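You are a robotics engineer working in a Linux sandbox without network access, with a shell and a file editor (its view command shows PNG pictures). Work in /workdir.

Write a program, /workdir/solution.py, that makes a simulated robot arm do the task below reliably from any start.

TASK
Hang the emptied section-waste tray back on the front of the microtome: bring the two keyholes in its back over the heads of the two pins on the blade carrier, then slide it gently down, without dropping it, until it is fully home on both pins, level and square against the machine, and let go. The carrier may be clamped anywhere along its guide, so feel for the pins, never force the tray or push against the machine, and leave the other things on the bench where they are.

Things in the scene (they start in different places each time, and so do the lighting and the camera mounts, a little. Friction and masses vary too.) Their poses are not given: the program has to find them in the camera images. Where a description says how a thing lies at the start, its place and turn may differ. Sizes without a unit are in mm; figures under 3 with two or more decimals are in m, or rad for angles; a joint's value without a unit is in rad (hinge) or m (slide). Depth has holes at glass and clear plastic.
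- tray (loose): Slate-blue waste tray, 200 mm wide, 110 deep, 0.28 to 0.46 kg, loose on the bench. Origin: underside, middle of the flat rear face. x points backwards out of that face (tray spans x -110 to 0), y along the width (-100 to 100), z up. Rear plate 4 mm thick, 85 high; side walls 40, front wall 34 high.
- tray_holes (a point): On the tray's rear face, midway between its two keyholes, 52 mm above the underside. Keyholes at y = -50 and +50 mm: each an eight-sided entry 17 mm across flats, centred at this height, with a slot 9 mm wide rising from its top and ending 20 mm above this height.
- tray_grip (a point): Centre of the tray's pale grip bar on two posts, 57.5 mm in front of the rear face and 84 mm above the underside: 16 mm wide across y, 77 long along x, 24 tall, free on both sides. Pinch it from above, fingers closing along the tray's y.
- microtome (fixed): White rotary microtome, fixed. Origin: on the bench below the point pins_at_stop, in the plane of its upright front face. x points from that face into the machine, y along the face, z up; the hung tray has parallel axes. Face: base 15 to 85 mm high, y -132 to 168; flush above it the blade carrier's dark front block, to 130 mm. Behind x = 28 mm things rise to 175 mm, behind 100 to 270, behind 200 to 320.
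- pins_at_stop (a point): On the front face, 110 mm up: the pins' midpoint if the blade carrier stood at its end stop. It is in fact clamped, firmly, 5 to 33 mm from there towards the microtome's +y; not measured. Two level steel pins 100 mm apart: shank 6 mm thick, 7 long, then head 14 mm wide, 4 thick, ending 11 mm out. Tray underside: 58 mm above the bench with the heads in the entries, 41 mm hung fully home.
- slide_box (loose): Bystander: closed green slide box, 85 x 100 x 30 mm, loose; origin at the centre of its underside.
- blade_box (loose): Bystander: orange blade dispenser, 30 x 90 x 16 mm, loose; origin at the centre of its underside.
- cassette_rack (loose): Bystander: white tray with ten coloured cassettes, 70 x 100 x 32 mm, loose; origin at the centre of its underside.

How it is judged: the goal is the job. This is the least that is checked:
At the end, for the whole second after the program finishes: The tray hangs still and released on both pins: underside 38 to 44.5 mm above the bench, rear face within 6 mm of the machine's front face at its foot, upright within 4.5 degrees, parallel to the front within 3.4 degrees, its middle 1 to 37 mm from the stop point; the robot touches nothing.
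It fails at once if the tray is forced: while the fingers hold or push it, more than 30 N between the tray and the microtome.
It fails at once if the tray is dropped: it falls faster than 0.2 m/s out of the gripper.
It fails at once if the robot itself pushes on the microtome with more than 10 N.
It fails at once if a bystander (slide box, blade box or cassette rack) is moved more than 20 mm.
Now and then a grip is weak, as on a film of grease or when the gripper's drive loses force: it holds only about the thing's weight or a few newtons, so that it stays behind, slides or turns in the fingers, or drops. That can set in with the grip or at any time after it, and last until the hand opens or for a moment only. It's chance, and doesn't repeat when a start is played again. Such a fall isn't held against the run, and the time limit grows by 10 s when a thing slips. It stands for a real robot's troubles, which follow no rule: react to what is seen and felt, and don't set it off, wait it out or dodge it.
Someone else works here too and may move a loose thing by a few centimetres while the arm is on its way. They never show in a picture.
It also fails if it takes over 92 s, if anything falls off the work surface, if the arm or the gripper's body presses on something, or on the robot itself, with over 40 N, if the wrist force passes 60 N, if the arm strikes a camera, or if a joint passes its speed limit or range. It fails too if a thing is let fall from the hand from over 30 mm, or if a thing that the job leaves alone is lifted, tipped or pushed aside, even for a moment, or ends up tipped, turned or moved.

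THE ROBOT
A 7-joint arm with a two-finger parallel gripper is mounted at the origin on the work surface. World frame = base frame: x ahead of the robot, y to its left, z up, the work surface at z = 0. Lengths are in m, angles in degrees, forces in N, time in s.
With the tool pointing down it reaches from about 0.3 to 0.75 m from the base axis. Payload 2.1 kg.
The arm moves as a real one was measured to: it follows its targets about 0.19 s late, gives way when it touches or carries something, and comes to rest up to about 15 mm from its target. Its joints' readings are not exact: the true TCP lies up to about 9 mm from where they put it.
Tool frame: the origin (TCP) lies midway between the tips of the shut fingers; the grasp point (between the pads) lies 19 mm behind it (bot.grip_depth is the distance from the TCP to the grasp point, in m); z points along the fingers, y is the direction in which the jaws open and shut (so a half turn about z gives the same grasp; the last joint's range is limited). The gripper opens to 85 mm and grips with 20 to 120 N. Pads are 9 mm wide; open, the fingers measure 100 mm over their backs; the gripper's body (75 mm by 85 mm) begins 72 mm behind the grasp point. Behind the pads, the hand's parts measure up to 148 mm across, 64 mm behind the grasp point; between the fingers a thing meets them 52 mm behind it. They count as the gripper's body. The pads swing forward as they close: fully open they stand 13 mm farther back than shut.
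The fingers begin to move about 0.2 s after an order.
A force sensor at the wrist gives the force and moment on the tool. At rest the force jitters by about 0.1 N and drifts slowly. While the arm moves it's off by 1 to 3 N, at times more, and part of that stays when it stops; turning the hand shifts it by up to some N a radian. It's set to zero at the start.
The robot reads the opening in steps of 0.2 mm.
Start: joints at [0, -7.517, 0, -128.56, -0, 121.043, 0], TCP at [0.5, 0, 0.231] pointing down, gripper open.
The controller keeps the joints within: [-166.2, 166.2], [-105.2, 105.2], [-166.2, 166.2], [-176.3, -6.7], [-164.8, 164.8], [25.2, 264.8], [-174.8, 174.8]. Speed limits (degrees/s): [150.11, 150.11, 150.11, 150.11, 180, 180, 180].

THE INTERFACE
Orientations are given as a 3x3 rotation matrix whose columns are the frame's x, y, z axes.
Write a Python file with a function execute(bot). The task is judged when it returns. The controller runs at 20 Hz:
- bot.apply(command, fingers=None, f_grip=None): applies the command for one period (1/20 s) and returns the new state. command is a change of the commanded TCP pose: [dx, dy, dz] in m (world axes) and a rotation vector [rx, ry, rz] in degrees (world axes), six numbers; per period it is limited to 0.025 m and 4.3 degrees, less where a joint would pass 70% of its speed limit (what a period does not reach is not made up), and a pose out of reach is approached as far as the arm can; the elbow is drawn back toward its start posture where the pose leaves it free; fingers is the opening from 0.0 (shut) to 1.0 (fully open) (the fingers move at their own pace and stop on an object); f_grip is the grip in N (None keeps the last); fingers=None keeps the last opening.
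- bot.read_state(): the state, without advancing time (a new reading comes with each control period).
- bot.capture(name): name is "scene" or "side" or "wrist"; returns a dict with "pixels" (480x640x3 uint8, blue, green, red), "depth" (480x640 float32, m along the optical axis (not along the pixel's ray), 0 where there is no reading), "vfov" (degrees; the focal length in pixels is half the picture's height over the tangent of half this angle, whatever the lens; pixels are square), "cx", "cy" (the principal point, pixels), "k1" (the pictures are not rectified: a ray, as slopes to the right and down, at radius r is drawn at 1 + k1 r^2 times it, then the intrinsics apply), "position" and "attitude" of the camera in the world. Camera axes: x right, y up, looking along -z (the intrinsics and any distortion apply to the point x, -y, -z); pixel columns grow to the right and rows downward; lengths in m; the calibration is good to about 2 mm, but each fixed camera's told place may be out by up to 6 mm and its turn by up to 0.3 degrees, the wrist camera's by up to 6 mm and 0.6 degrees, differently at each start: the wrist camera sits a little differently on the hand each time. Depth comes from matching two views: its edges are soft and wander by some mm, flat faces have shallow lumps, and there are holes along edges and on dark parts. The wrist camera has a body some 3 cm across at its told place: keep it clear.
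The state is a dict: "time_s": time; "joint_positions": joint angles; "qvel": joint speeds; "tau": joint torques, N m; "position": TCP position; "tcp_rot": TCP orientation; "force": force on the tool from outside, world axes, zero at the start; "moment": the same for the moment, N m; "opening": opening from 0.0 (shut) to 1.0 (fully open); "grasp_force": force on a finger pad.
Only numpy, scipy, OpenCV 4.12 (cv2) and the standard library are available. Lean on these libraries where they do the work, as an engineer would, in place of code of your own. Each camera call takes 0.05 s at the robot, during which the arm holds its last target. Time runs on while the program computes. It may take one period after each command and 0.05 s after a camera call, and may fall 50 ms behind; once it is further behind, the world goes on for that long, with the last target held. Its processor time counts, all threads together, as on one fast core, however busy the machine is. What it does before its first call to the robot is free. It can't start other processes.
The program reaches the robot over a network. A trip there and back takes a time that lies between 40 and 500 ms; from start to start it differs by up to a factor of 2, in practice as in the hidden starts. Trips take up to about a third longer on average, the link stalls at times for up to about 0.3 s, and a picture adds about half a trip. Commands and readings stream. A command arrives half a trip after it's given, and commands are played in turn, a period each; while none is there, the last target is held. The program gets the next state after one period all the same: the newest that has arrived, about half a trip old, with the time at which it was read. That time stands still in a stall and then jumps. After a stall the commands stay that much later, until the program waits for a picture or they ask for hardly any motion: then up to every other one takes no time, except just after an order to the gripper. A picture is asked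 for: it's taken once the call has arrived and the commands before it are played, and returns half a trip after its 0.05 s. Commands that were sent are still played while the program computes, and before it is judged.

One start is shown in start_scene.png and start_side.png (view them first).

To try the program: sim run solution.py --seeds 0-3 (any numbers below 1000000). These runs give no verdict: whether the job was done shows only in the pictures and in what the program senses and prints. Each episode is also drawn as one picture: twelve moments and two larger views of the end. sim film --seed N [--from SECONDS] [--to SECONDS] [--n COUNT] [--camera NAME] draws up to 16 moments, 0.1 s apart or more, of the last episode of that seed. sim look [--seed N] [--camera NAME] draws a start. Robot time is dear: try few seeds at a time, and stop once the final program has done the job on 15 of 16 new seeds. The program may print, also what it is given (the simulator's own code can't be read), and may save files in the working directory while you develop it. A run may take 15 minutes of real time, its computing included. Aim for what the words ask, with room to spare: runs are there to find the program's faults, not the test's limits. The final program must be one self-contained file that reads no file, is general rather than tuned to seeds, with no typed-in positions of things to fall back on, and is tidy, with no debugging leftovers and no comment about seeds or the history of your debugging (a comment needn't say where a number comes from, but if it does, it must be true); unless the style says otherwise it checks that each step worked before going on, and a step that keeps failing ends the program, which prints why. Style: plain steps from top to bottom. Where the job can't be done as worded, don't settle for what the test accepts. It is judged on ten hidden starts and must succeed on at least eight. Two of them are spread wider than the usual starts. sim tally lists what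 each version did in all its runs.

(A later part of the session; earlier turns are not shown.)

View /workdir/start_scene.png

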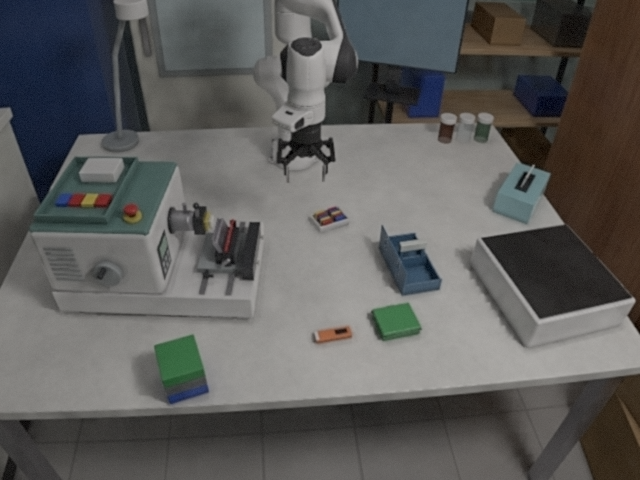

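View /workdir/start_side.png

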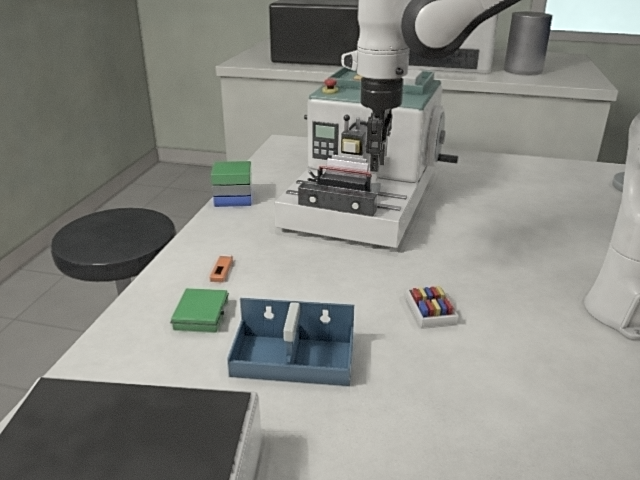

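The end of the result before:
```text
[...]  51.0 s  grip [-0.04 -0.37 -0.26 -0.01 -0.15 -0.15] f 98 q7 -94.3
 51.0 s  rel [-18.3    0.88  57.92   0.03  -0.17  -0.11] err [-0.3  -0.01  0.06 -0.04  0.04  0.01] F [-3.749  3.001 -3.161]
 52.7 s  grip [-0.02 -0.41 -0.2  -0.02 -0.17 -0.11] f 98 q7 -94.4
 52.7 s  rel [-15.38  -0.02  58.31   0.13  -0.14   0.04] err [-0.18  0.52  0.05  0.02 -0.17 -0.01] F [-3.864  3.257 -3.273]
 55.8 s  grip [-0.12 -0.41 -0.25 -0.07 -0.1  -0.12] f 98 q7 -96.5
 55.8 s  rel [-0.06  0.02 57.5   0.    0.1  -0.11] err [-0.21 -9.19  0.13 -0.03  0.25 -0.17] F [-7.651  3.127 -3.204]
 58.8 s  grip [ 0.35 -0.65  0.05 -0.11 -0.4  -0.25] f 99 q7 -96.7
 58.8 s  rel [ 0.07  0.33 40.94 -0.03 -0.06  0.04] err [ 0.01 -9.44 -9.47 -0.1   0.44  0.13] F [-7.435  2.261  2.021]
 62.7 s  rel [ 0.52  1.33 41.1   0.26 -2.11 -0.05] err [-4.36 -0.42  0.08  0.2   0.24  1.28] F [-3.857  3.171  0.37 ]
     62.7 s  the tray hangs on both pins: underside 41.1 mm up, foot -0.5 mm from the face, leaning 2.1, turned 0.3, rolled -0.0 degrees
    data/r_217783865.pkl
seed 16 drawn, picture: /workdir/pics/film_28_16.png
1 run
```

```bash
cd /workdir; rm data/r_*; t(){ (cat solution.py rec.py inj.py; echo "$2") > run_$1.py; sim run run_$1.py --seeds $3 > o_$1.txt 2>&1; sed 's/ *\[[-0-9.]* [0-9]*\]//g' o_$1.txt | cut -c1-170; }
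t b 'bias(2,3.5,0)' 17; cp solution.py dev.py; sed -i '/#DBG/d' solution.py; cat solution.py
```

```text
seed 17: ran (45.22 s, 1.72 s of it while the program computed)
  peaks (forces smoothed over 0.04 s; joint_speed as a share of its limit): {'wrist_N': 5.18, 'joint_speed': 0.43}
  printed:
      0.8 s  tray [   0.492    0.086    0.006 -136.424    0.       0.   ] carrier [  0.617  -0.246   0.    -92.753   0.      0.   ] [-0.004  0.     0.019]
  2.3 s  tray [   0.495    0.081    0.005 -135.93     0.477    0.156] q7 -29.0
  4.3 s  tray [   0.494    0.081    0.005 -135.926    0.375    0.243] q7 -31.6
  6.7 s  tray [   0.494    0.081    0.005 -135.895    0.361    0.246] q7 -31.7
  9.7 s  grip [ 0.01 -0.24 -1.16 -0.1  -0.21 -0.01] f 98 q7 -31.6
 11.4 s  grip [ 0.07 -0.24 -1.21 -0.11 -0.28 -0.03] f 98 q7 -48.3
 12.6 s  grip [-0.19 -0.23 -1.24 -0.01 -0.17 -0.06] f 98 q7 -79.2
 15.0 s  grip [-0.24 -0.23 -1.28 -0.04 -0.15 -0.12] f 98 q7 -102.1
 15.0 s  rel [-43.17  -4.32  56.92  -0.4    0.53  -0.56] err [ 2.82 -0.36  0.15  0.09  0.   -0.29] F [ 2.262 -1.891 -3.743]
 19.5 s  grip [-0.05 -0.27 -1.25 -0.06 -0.28 -0.15] f 98 q7 -104.0
 19.5 s  rel [-17.1    4.39  58.25  -0.04   0.07  -0.  ] err [-0.42  0.28  0.09 -0.01 -0.04  0.01] F [ 2.18  -1.773 -3.562]
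 21.3 s  grip [-0.07 -0.27 -1.25 -0.07 -0.26 -0.17] f 98 q7 -103.9
 21.3 s  rel [-17.14   3.06  58.17  -0.04   0.07  -0.05] err [ 0.37 -0.11 -0.09  0.03  0.01 -0.01] F [ 2.645 -1.664 -3.508]
 23.4 s  grip [-0.34 -0.32 -1.41 -0.12 -0.09 -0.16] f 98 q7 -104.6
 23.4 s  rel [-11.27   2.82  57.83  -0.     0.32  -0.21] err [ 0.38 -7.55 -0.12 -0.01  0.13 -0.12] F [-0.671 -1.724 -3.086]
     23.4 s  the pin heads did not pass the keyholes
 25.2 s  grip [-0.12 -0.28 -1.23 -0.08 -0.22 -0.15] f 98 q7 -104.0
 25.2 s  rel [-16.68   3.69  57.99   0.06   0.03   0.04] err [-0.23  0.29  0.09 -0.05  0.15  0.04] F [ 2.341 -1.489 -3.327]
 27.4 s  grip [-0.45 -0.35 -1.45 -0.14 -0.03 -0.18] f 98 q7 -104.4
 27.4 s  rel [-11.03   2.77  57.84  -0.02   0.09  -0.2 ] err [ 0.19 -8.43 -0.01  0.01  0.06 -0.19] F [-0.838 -1.71  -3.405]
     27.4 s  the pin heads did not pass the keyholes
 31.4 s  grip [-0.13 -0.27 -1.27 -0.07 -0.22 -0.16] f 98 q7 -103.9
 31.4 s  rel [-16.32  -0.82  59.78   0.08  -0.13  -0.04] err [ 0.76  0.06 -0.16 -0.   -0.11 -0.05] F [ 2.251 -1.677 -3.573]
 33.2 s  grip [-0.11 -0.26 -1.27 -0.07 -0.23 -0.15] f 98 q7 -103.9
 33.2 s  rel [-16.35   0.02  59.28   0.    -0.11  -0.03] err [ 0.15  0.55 -0.   -0.06 -0.11 -0.03] F [ 2.343 -1.57  -3.513]
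 36.3 s  grip [-0.24 -0.25 -1.3  -0.08 -0.15 -0.19] f 98 q7 -105.7
 36.3 s  rel [-0.32  0.22 58.8  -0.01  0.27 -0.21] err [-0.25 -8.59  0.08  0.03  0.26 -0.16] F [-0.864 -1.703 -3.192]
 39.5 s  grip [ 0.44 -0.54 -0.95 -0.18 -0.55 -0.26] f 99 q7 -105.9
 39.5 s  rel [ 0.19  1.05 40.93 -0.02 -0.07  0.03] err [ -0.75  -9.   -10.6   -0.05   0.45   0.12] F [-1.575 -2.415  2.569]
 43.4 s  rel [-0.09  1.39 40.94 -0.01 -2.27 -0.1 ] err [-5.26  0.8  -0.38  0.27  0.    1.41] F [ 2.357 -1.533  0.488]
     43.4 s  the tray hangs on both pins: underside 40.9 mm up, foot 0.1 mm from the face, leaning 2.3, turned -0.0, rolled -0.1 degrees
    data/r_217932378.pkl
seed 17 drawn, picture: /workdir/pics/film_29_17.png
1 run
"""Hang the waste tray on the two pins of the microtome's blade carrier.

The tray is pinched with the wrist camera on the side of its rear plate, so that one picture
shows both the held tray and the carrier. They are lined up against each other in that picture,
which cancels the errors of the arm and the camera mount; the force sensor then confirms that the
pins have entered and that they carry the tray.

Frames are 4x4 matrices. A "pose" is (x, y, z, yaw, pitch, roll) in m and degrees. The carrier's
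frame has the microtome's axes and lies on the bench below the midpoint of the pins.
"""
import itertools

import cv2
import numpy as np
from scipy import ndimage
from scipy.optimize import least_squares
from scipy.spatial import KDTree
from scipy.spatial.transform import Rotation

MM = 1e-3
RATE = 20

# Boxes are (x0, x1, y0, y1, z0, z1), edges are pairs of end points.
TRAY_BOXES = MM * np.array([
    (-4, 0, -100, 100, 0, 85), (-110, 0, -100, 100, 0, 4), (-110, -106, -100, 100, 0, 34),
    (-110, 0, -100, -96, 0, 40), (-110, 0, 96, 100, 0, 40), (-96, -19, -8, 8, 72, 96)])
TRAY_EDGES = MM * np.array([
    [(0, -97, 0), (0, 97, 0)], [(-4, -98, 85), (-4, 98, 85)], [(-110, -95, 34), (-110, 95, 34)],
    *[[(0, y, 3), (0, y, 82)] for y in (-100, 100)],
    *[[(-1, y, 85), (-3, y, 85)] for y in (-100, 100)],
    *[[(-20, y, 40), (-105, y, 40)] for y in (-100, 100)]])
TRAY_OUTLINE = MM * np.array([(x, y, z) for x, z in ((-110, 0), (0, 0), (0, 85)) for y in (-100, 100)])
CARRIER_BOXES = MM * np.array([          # front block, base, bench
    (0, 30, -90, 90, 85, 130), (0, 30, -135, 135, 15, 85), (-130, -20, -200, 200, -9, 0)])
CARRIER_EDGES = MM * np.array([          # the block's top, without its front edge, which glints
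    [(30, -88, 130), (30, 88, 130)], *[[(2, y, 130), (28, y, 130)] for y in (-90, 90)]])
PIN_HEADS = MM * np.array([(-9, -50, 115), (-9, 50, 115)])
KEYHOLES = MM * np.array([(0, -50, 52), (0, 50, 52)])

PINCH = MM * np.array([-47, 0, 84])      # on the grip bar, above the centre of mass
ENTRY_Z, HOME_Z, CARRY_Z = 58 * MM, 41 * MM, 72 * MM
TURN_GAP, LOOK_GAP, READY_GAP = 125 * MM, 35 * MM, 17 * MM    # tray's rear face to the machine
HUNG_PITCH = -2          # the play on the pins lets the hung tray lean forward by about this much
TRAY_SAG = 7 * MM        # the arm sinks by about this much under the tray
LAST_JOINT_LIMIT = 171
GRIP_FORCE = 100
ATTEMPTS = 5

# The arm: modified DH rows (a, d, alpha), its springs and its joints' dry friction.
DH = [(0, .333, 0), (0, 0, -90), (0, .316, 90), (.0825, 0, 90), (-.0825, .384, -90), (0, 0, 90),
      (.088, .107, 90)]
JOINT_SPRINGS = np.diag([40, 30, 50, 25, 35, 25, 10])
FLANGE_SPRINGS = np.diag([400, 400, 400, 15, 15, 15])
JOINT_FRICTION = np.array([.65, 1.3, .55, .85, .55, .55, .3])


class Stop(Exception):
    """The job cannot go on."""


class Retry(Exception):
    """A step failed in a way that a fresh grip may cure."""


# ---------------------------------------------------------------- geometry

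def frame(x=0., y=0., z=0., yaw=0., pitch=0., roll=0.):
    T = np.eye(4)
    T[:3, :3] = Rotation.from_euler("ZYX", [yaw, pitch, roll], degrees=True).as_matrix()
    T[:3, 3] = x, y, z
    return T


def rigid(rotation, position):
    T = np.eye(4)
    T[:3, :3], T[:3, 3] = rotation, position
    return T


def pose_of(T):
    return np.r_[T[:3, 3], Rotation.from_matrix(T[:3, :3]).as_euler("ZYX", degrees=True)]


def to_world(T, points):
    return points @ T[:3, :3].T + T[:3, 3]


def to_local(T, points):
    return (points - T[:3, 3]) @ T[:3, :3]


def wrap(angle):
    return (angle + 180) % 360 - 180


inv = np.linalg.inv
FLIP = frame(roll=180)       # the "hand" frame is the tool frame with z up


# ---------------------------------------------------------------- vision

class View:
    """One picture with its points in the world."""
    rays = {}

    def __init__(self, name, shot):
        self.pixels, self.depth = shot["pixels"].astype(np.float32), shot["depth"]
        self.smooth = cv2.GaussianBlur(self.pixels, (0, 0), .8)
        self.camera = rigid(shot["attitude"], shot["position"]) @ FLIP
        self.focal = 240 / np.tan(np.radians(shot["vfov"]) / 2)
        self.centre, self.k1 = np.array([shot["cx"], shot["cy"]]), shot["k1"]
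        if name not in View.rays:
            drawn = (np.dstack(np.meshgrid(np.arange(640), np.arange(480))) - self.centre) / self.focal
            radius = np.linspace(0, 1.3, 200)
            shrink = 1 + self.k1 * radius ** 2
            scale = np.interp(np.linalg.norm(drawn, axis=2), radius * shrink, shrink)
            View.rays[name] = np.dstack([drawn / scale[..., None], np.ones_like(scale)])[::2, ::2]
        valid = self.depth[::2, ::2] > 0
        self.points = to_world(self.camera, (View.rays[name] * self.depth[::2, ::2, None])[valid])
        self.colours = self.pixels[::2, ::2][valid]

    def level(self):
        """Shift a fixed camera's points so that the bench lies at z = 0."""
        x, y, z = self.points.T
        self.points[:, 2] -= np.median(z[(abs(z) < .02) & (np.hypot(x, y) < .8)])
        return self

    def project(self, points):
        """Pixel and depth of each point."""
        local = to_local(self.camera, points)
        slope = local[:, :2] / local[:, 2:]
        bend = 1 + self.k1 * np.minimum((slope ** 2).sum(1, keepdims=True), 2)
        return self.centre + self.focal * slope * bend, local[:, 2]

    def blue_points(self):
        b, g, r = self.colours.T
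        return self.points[(b > 1.2 * r + 3) & (b > 1.08 * g) & (g > 1.1 * r)]


def thin(points, count):
    return points[::max(1, len(points) // count)]


def largest_patch(points, cell):
    """The points of the largest connected patch, seen from above."""
    if len(points) == 0:
        return points
    i, j = ((points[:, :2] - points[:, :2].min(0)) / cell).astype(int).T
    grid = np.zeros((i.max() + 1, j.max() + 1), bool)
    grid[i, j] = True
    labels, _ = ndimage.label(grid, np.ones((3, 3)))
    return points[labels[i, j] == 1 + np.bincount(labels.ravel())[1:].argmax()]


def faces_towards(boxes, eye):
    """Those faces of the boxes that look towards the eye, as flat boxes."""
    faces = []
    for box, axis, side in itertools.product(boxes, range(3), range(2)):
        level = box[2 * axis + side]
        if (eye[axis] > level) == bool(side):
            faces.append(box.copy())
            faces[-1][2 * axis:2 * axis + 2] = level
    return np.array(faces)


def offsets_from(boxes, points):
    """The vector to each point from the nearest place on the boxes."""
    away = points[:, None] - np.clip(points[:, None], boxes[:, ::2], boxes[:, 1::2])
    return away[np.arange(len(points)), (away ** 2).sum(2).argmin(1)]


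def nudged(T, step):
    """The frame moved in its own axes by mm and turned by hundredths of a radian."""
    return T @ rigid(cv2.Rodrigues(step[3:6] / 100)[0], step[:3] * MM)


def fit_surfaces(boxes, points, T, free=range(6), noise=2 * MM):
    """Fit boxes to points. Returns their frame and the share of points that lie on them."""
    spread = np.eye(6)[:, free]

    def misfit(step):
        return offsets_from(boxes, to_local(nudged(T, spread @ step), points)).ravel() / noise

    fit = least_squares(misfit, np.zeros(len(free)), loss="soft_l1", x_scale=10, max_nfev=15, ftol=1e-3)
    return nudged(T, spread @ fit.x), np.mean(np.linalg.norm(fit.fun.reshape(-1, 3), axis=1) < 1.5)


def find_edges(view, edges, T, reach):
    """Points along the model's edges, with the place and normal of each one's edge in the picture."""
    counts = [int(np.linalg.norm(b - a) / (3 * MM)) + 10 for a, b in edges]
    samples = np.vstack([np.linspace(a, b, n) for (a, b), n in zip(edges, counts)])
    along = np.repeat(edges[:, 1] - edges[:, 0], counts, axis=0)
    pixel, distance = view.project(to_world(T, samples))
    normal = (view.project(to_world(T, samples + .01 * along))[0] - pixel)[:, ::-1] * [1, -1]
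    normal /= np.linalg.norm(normal, axis=1, keepdims=True)
    steps = np.arange(-reach, reach + .1, .25)
    lines = np.float32(pixel[:, None] + steps[:, None] * normal[:, None])
    blue, _, red = cv2.split(np.gradient(cv2.remap(view.smooth, lines, None, cv2.INTER_CUBIC), .25, axis=1))
    slope = np.hypot(red, 3 * (blue - red))
    peak = slope.argmax(1)
    depth = cv2.remap(view.depth, lines, None, cv2.INTER_NEAREST)
    hidden = ((depth > 0) & (depth < distance[:, None] - 15 * MM)).any(1)
    good = ((slope.max(1) > 3) & (peak > 0) & (peak < len(steps) - 1) & ~hidden
            & (abs(pixel - [320, 240]) < [312, 232]).all(1))
    return samples[good], (pixel + steps[peak, None] * normal)[good], normal[good]


def refine(view, faces, edges, T, free, reaches):
    """Refine a frame on depth in its `free` axes, then on edges and depth, with the depth's scale free."""
    eye = view.camera[:3, 3]
    points = view.points[::11]
    points = thin(points[np.linalg.norm(offsets_from(faces, to_local(T, points)), axis=1) < 4 * MM], 700)
    if len(points) < 100:
        return None
    T, _ = fit_surfaces(faces, points, T, free, .7 * MM)
    for reach in reaches:
        samples, found, normal = find_edges(view, edges, T, reach)

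        def misfit(step):
            moved = nudged(T, step)
            across = ((view.project(to_world(moved, samples))[0] - found) * normal).sum(1)
            scaled = eye + (points - eye) * (1 + step[6] / 100)
            off = offsets_from(faces, to_local(moved, scaled)).ravel()
            return np.r_[across / .4, off / (1.2 * MM), step[:6] / 10, 3 * step[6]]

        step = least_squares(misfit, np.zeros(7), loss="soft_l1", max_nfev=20, ftol=1e-4).x
        T = nudged(T, step)
    return T if len(samples) > 30 else None


def search_tray(blue, points, noise):
    """The tray's frame from its blue points, or None. The rear plate may shine grey, so all tall points count."""
    blue = thin(largest_patch(blue, 10 * MM), 300)
    if len(blue) < 80:
        return None
    (x, y), _, turn = cv2.minAreaRect(np.float32(blue[:, :2]))
    z = np.percentile(blue[:, 2], 3) - 4 * MM
    tall = points[abs(points[:, 2] - z - .07) < .02]
    tall = tall[KDTree(blue[:, :2]).query(tall[:, :2], distance_upper_bound=.02)[0] < .02]
    points = np.vstack([blue, thin(tall, 150)])
    fits = [fit_surfaces(TRAY_BOXES, points, frame(x, y, z, turn + k * 90) @ frame(55 * MM), (0, 1, 2, 5), noise)
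            for k in range(4)]
    return max(fits, key=lambda fit: fit[1])[0]


def survey_tray(views):
    blue = np.vstack([view.blue_points() for view in views])
    x, y, z = blue.T
    blue = blue[(abs(z - .06) < .075) & (np.hypot(x, y) < .9) & (x > .15)]
    return search_tray(blue, np.vstack([view.points for view in views]), 3 * MM)


def track_tray(view, guess):
    """The tray's frame in a wrist picture, near the guess or elsewhere in its surroundings, or None."""
    points = view.blue_points()
    points = points[np.linalg.norm(to_local(guess, points) - [-.055, 0, .03], axis=1) < .25]
    points = thin(largest_patch(points, 5 * MM), 400)
    if len(points) < 200:
        return None

    def guesses():
        yield guess
        yield search_tray(points, view.points, 2 * MM)
        for pitch in (25, -25):
            yield guess @ frame(*PINCH, pitch=pitch) @ frame(*-PINCH)

    for tray in guesses():
        if tray is None:
            continue
        for noise in (4 * MM, 2 * MM):
            faces = faces_towards(TRAY_BOXES, to_local(tray, view.camera[:3, 3]))
            tray, share = fit_surfaces(faces, points, tray, noise=noise)
        if share > .8:
            return refine(view, faces, TRAY_EDGES, tray, range(6), (3.5, 2))
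    return None


def survey_carrier(scene, side):
    """The carrier's rough frame: at the middle of its travel on the base's white front face."""
    x, y, z = scene.points.T
    body = largest_patch(scene.points[(z > .2) & (z < .33) & (x > .15) & (np.hypot(x, y) < 1.15)], .01)
< truncated lines 319-493 >
...e = np.linspace(0, 1, int(seconds * RATE) + 1)[1:]
        twist, force = self.twist(fine), self.force()
        for part in share if until else (1 - np.cos(np.pi * share)) / 2:
            self.goal = start + part * way
            self.goal[3] = np.clip(self.goal[3], *bearing(self.goal) + LAST_JOINT_LIMIT * np.array([-1, 1]))
            self.tick(twist)
            if until and until():
                return True
            if np.linalg.norm(self.force(2) - force) > 15 + .08 * abs(way[3]):
                self.goal[:3] -= self.error()[:3]
                raise Retry("the hand met something on its way")
        return False

    def move(self, hand, speed, **options):
        return self.travel(self.pose_for(hand), speed, **options)

    def shift(self, vector, speed, **options):
        return self.travel(self.goal + np.r_[vector, 0, 0, 0], speed, **options)

    def settle(self, tolerance, rounds):
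        """Trim the target until the hand rests on its goal."""
        for _ in range(rounds):
            self.wait(1.1, fine=True)
            error = self.error()
            self.trim += np.clip(error, [-.015] * 3 + [-2] * 3, [.015] * 3 + [2] * 3)
            if np.linalg.norm(error[:3]) < tolerance and abs(error[3:]).max() < 500 * tolerance:
                break

    def look(self, name="wrist"):
        self.tick()
        return View(name, self.bot.capture(name))

    def close(self):
        self.wait(1.3, fingers=0., f_grip=GRIP_FORCE)
        self.holding = .08 < self.state["opening"] < .25
        return self.holding

    def open(self):
        self.holding = False
        self.wait(1., fingers=1.)
        if self.state["opening"] < .9:
            self.wait(1.)
        if self.state["opening"] < .6:
            raise Stop("the fingers do not open")


# ---------------------------------------------------------------- the job

class Job:
    """What is known of the scene, and the steps of the job."""

    def __init__(self, bot):
        """Survey the bench."""
        arm = self.arm = Arm(bot)
        views = self.fixed_views()
        self.carrier = survey_carrier(*views)
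        self.pins_seen = False
        self.tray = survey_tray(views)
        if self.tray is None:
            raise Stop("the tray is not in the fixed cameras' pictures")
        self.things = obstacles(views, self.tray)
        view, hand = arm.look(), hand_of(arm.state)
        self.mount = inv(view.camera) @ hand       # the hand in the wrist camera's frame
        fingers = finger_offset(view, hand) + [0, 0, bot.grip_depth]
        self.pinch = frame(*PINCH, 180) @ frame(*-fingers)      # the hand in the tray's frame, as planned
        self.grip = inv(self.pinch)                # the tray in the hand's frame, as last seen

    def say(self, text):
        print(f"{self.arm.state['time_s']:5.1f} s  {text}")

    # What is seen

    def fixed_views(self):
        return self.arm.look("scene").level(), self.arm.look("side").level()

    def see_loose_tray(self):
        view = self.arm.look()
        tray = track_tray(view, self.tray)
        if tray is None:
            raise Retry("the wrist camera does not find the tray")
        self.tray = tray
        return view

    def see_held_tray(self):
        view = self.arm.look()
        hand = view.camera @ self.mount
        tray = track_tray(view, hand @ self.grip)
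        if tray is None or np.linalg.norm(to_local(tray, hand[:3, 3]) - self.pinch[:3, 3]) > 60 * MM:
            self.arm.holding = self.arm.holding and self.arm.state["grasp_force"] > .5
            raise Retry("the tray is not seen in the hand")
        self.tray, self.grip = tray, inv(hand) @ tray
        return view

    def see_carrier(self, view):
        self.carrier = track_carrier(view, self.carrier)

    def check_grip(self):
        if max(state["grasp_force"] for state in self.arm.history[-6:]) < GRIP_FORCE / 3:
            raise Retry("the grip has lost its force")
        slip = pose_of(frame(*-PINCH) @ self.pinch @ self.grip @ frame(*PINCH))
        distance, angle = np.linalg.norm(slip[:3]), abs(slip[4:]).max()
        if distance > 10 * MM or angle > 4 or abs(slip[3]) > 10:
            raise Retry(f"the tray has slipped in the fingers by {distance / MM:.0f} mm and {angle:.0f} degrees")

    def placement(self):
        """The tray's pose in the carrier's frame."""
        return pose_of(inv(self.carrier) @ self.tray)

    def keyholes(self):
        """The entries' centres in the carrier's frame, from where the pins meet the face."""
        return to_world(inv(self.carrier) @ self.tray, KEYHOLES) - KEYHOLES - [0, 0, ENTRY_Z]

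    def caught_on_a_pin(self):
        return self.pins_seen and (abs(self.keyholes() - [0, 0, -8 * MM]) < MM * np.array([10, 8, 14])).all(1).any()

    def heads_are_through(self):
        return self.caught_on_a_pin() and self.keyholes()[:, 0].min() > -3 * MM

    def is_home(self):
        gap, y, z, yaw, pitch, roll = self.placement()
        return (self.pins_seen and abs(gap) < 4 * MM and abs(y) < 3 * MM and abs(z - HOME_Z) < 2 * MM
                and abs(yaw) < 2.5 and abs(pitch) < 4 and abs(roll) < 1.5)

    def hand_for(self, gap, z, y=0., pitch=0.):
        """The hand's frame that puts the held tray square in front of the pins."""
        return self.carrier @ frame(-gap, y, z, pitch=pitch) @ inv(self.grip)

    # The steps

    def grasp(self):
        """Come down on the grip bar, looking again at each height in case the tray was moved."""
        arm = self.arm

        def above(height):
            return self.tray @ frame(z=height) @ self.pinch

        def over_bar(height):
            miss = arm.pose_for(above(height)) - arm.goal
            return np.linalg.norm(miss[:3]) < 5 * MM and abs(miss[3:]).max() < 3

        arm.move(frame(z=.12) @ above(0), .25)
        arm.wait(.4)
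        self.see_loose_tray()
        for _ in range(5):
            if self.tray[2, 2] < np.cos(np.radians(35)):
                raise Stop("the tray has tipped over")
            arm.move(above(.045), .15)
            arm.settle(3 * MM, 1)
            self.see_loose_tray()
            if not over_bar(.045):
                continue
            rest = arm.force()
            blocked = arm.move(above(0), .05, fine=True, until=lambda: arm.force(2)[2] - rest[2] > 6)
            if not blocked:
                arm.settle(2.5 * MM, 2)
                self.see_loose_tray()
                if over_bar(0):
                    break
            arm.shift([0, 0, .05], .1)
        else:
            raise Retry("the hand does not get over the grip bar")
        self.grip = inv(self.pinch)
        if not arm.close():
            raise Retry("the fingers did not close on the grip bar")

    def stand_off(self, gap):
        """Draw the tray straight away from the machine until all of it is this far off."""
        tray = inv(self.carrier) @ frame(*self.arm.goal) @ self.grip
        short = gap + to_world(tray, TRAY_OUTLINE)[:, 0].max()
        if short > 0:
            self.arm.shift(-short * self.carrier[:3, 0], .04, fine=True)

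    def level_tray(self, height):
        """Bring the tray level and to a height without moving its grip bar sideways."""
        tray = frame(*self.arm.goal) @ self.grip
        x, y, _ = to_world(tray, PINCH)
        level = frame(x, y, height + PINCH[2], pose_of(tray)[3]) @ frame(*-PINCH)
        self.arm.move(level @ inv(self.grip), .08)

    def unhook(self):
        """Lift the entries to the pin heads and draw the tray off them."""
        gap = max(-self.keyholes()[:, 0].mean(), 0)
        self.arm.move(self.hand_for(gap, ENTRY_Z), .02, fine=True)
        self.arm.wait(.6, fine=True)
        self.arm.move(self.hand_for(LOOK_GAP, ENTRY_Z), .02, fine=True)

    def lift(self):
        if self.caught_on_a_pin():
            self.unhook()
        else:
            self.arm.shift([0, 0, 6 * MM], .05)
            self.stand_off(25 * MM)
            if self.tray[2, 2] < np.cos(np.radians(4)):
                self.arm.shift([0, 0, .04], .08)
            self.level_tray(CARRY_Z)
        self.arm.wait(.3)
        self.see_held_tray()
        self.check_grip()

    def carry(self):
        """Bring the tray in front of the carrier, turning it where there is room, and find the pins."""
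        arm = self.arm
        if abs(arm.pose_for(self.hand_for(LOOK_GAP, CARRY_Z))[3] - arm.goal[3]) > 5:
            self.stand_off(LOOK_GAP)
            arm.shift(self.hand_for(TURN_GAP, CARRY_Z)[:3, 3] - arm.goal[:3], .15)
            self.see_held_tray()
            self.check_grip()
            arm.move(self.hand_for(TURN_GAP, CARRY_Z), .1)
            self.see_held_tray()
            self.check_grip()
        for _ in range(4):
            arm.move(self.hand_for(LOOK_GAP, ENTRY_Z + 5 * MM), .1)
            arm.settle(3 * MM, 1)
            view = self.see_held_tray()
            self.check_grip()
            self.carrier, self.pins_seen = search_carrier(view, self.carrier)
            if self.pins_seen:
                self.see_carrier(view)
                return
        raise Retry("the blade carrier and its pins are not seen")

    def line_up(self, y, z):
        """Hold the entries just in front of the pin heads, offset by y and z."""
        for tolerance in (1, 1, 1.5, 2, 3):
            self.arm.move(self.hand_for(READY_GAP, ENTRY_Z + z, y), .04, fine=True)
            self.arm.settle(.6 * MM, 3)
            view = self.see_held_tray()
            self.check_grip()
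            found, complete = search_carrier(view, self.carrier)
            if complete:
                self.carrier = found
            self.see_carrier(view)
            miss = self.placement() - [-READY_GAP, y, ENTRY_Z + z, 0, 0, 0]
            if (abs(miss) < tolerance * np.array([2 * MM, .5 * MM, .5 * MM, .5, .8, .4])).all():
                return
        raise Retry("the tray does not stay in line with the pins")

    def press_on(self, way):
        """Advance until the machine is felt, and look how far the tray got."""
        arm, inward = self.arm, self.carrier[:3, 0]
        rest = arm.force()
        arm.shift(inward * (way + 12 * MM), .012, fine=True, until=lambda: (rest - arm.force()) @ inward > 2)
        arm.wait(.5, fine=True)
        self.see_carrier(self.see_held_tray())

    def feel_for_pins(self):
        """Offer the tray to the pins; if the heads stop it short of the face, probe around."""
        for y, z in MM * np.array([(0, 0), (0, 0), (0, 1.2), (0, -1.2), (1.2, 0), (-1.2, 0)]):
            self.line_up(y, z)
            self.press_on(READY_GAP)
            if not self.heads_are_through() and self.keyholes()[:, 0].min() > -9 * MM:
                self.press_on(0)
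            if self.heads_are_through():
                return
            self.say("the pin heads did not pass the keyholes")
        raise Stop("the pins do not enter the keyholes")

    def slide_home(self):
        """Lower the tray along the face until the pins are felt to carry it."""
        arm, up = self.arm, self.carrier[:3, 2]
        rest, start = arm.force(), arm.state["position"]
        way = self.placement()[2] - HOME_Z

        def carried():
            arrived = (start - arm.state["position"]) @ up > way - 2 * MM
            return (arm.force() - rest) @ up > (3.5 if arrived else 8)

        arm.shift(-up * (way + 18 * MM), .012, fine=True, until=carried)
        arm.wait(.4, fine=True)
        self.see_carrier(self.see_held_tray())
        if not (self.heads_are_through() and self.keyholes()[:, 2].max() < HOME_Z - ENTRY_Z + 2.5 * MM):
            raise Retry("the tray did not slide fully home")

    def let_go(self):
        """Ease the tray into the lean it hangs with, so that it does not rock when the fingers open."""
        arm = self.arm
        _, y, z = self.placement()[:3]
        arm.holding = False
        arm.goal[2] += TRAY_SAG        # so that the move hands the weight to the pins gradually
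        arm.move(self.hand_for(-2 * MM, z, y, HUNG_PITCH), .02, fine=True)
        arm.wait(.8, fine=True)
        arm.open()

    def put_down(self):
        """Stand the tray on the nearest free part of the bench."""
        arm = self.arm
        self.stand_off(25 * MM)
        tray = frame(*arm.goal) @ self.grip
        if to_world(tray, TRAY_OUTLINE)[:, 2].min() > 12 * MM:
            things = np.vstack([self.things, obstacles(self.fixed_views(), tray)])
            place = free_place(things, tray, self.carrier)
            self.level_tray(ENTRY_Z)
            arm.move(frame(z=ENTRY_Z) @ place @ inv(self.grip), .12)
            arm.wait(.4)
        rest = arm.force()
        arm.shift([0, 0, -.09], .035, until=lambda: arm.force(2)[2] - rest[2] > 4)
        arm.goal[2] = arm.state["position"][2]
        self.tray = hand_of(arm.state) @ self.grip

    def recover(self):
        """After a failed step: leave the tray on the pins or on the bench, with the hand open."""
        arm = self.arm
        try:
            if arm.holding:
                arm.wait(.2)
                try:
                    self.see_held_tray()
                except Retry as why:
                    self.say(why)
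            if arm.holding and not self.is_home():
                if self.caught_on_a_pin():
                    self.unhook()
                self.put_down()
        except Retry as why:
            self.say(why)
            if arm.holding:
                raise Stop("the tray cannot be put down") from why
        arm.open()

    def look_back(self):
        """Rise clear of the tray and find it again. Returns True if it hangs home."""
        arm = self.arm
        arm.travel(np.r_[arm.goal[:2], max(arm.goal[2], .19), arm.goal[3:]], .1)
        arm.wait(.4)
        view = arm.look()
        tray = track_tray(view, self.tray)
        if tray is None:
            tray = survey_tray(self.fixed_views())
        if tray is None:
            raise Stop("the tray is nowhere to be seen")
        self.tray = tray
        if self.caught_on_a_pin():
            self.see_carrier(view)
        return self.is_home()


def execute(bot):
    try:
        job = Job(bot)
        for _ in range(ATTEMPTS):
            try:
                job.grasp()
                job.lift()
                job.carry()
                job.feel_for_pins()
                job.slide_home()
                job.let_go()
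            except Retry as why:
                job.say(why)
                job.recover()
            if job.look_back():
                gap, y, z, yaw, pitch, roll = job.placement()
                job.say(f"the tray hangs on both pins: underside {z / MM:.1f} mm up, foot {-gap / MM:.1f} mm "
                        f"from the face, leaning {-pitch:.1f}, turned {yaw:.1f}, rolled {roll:.1f} degrees")
                return
        raise Stop(f"the tray is not hung after {ATTEMPTS} attempts")
    except (Stop, Retry) as why:
        print(f"stopped: {why}")
```

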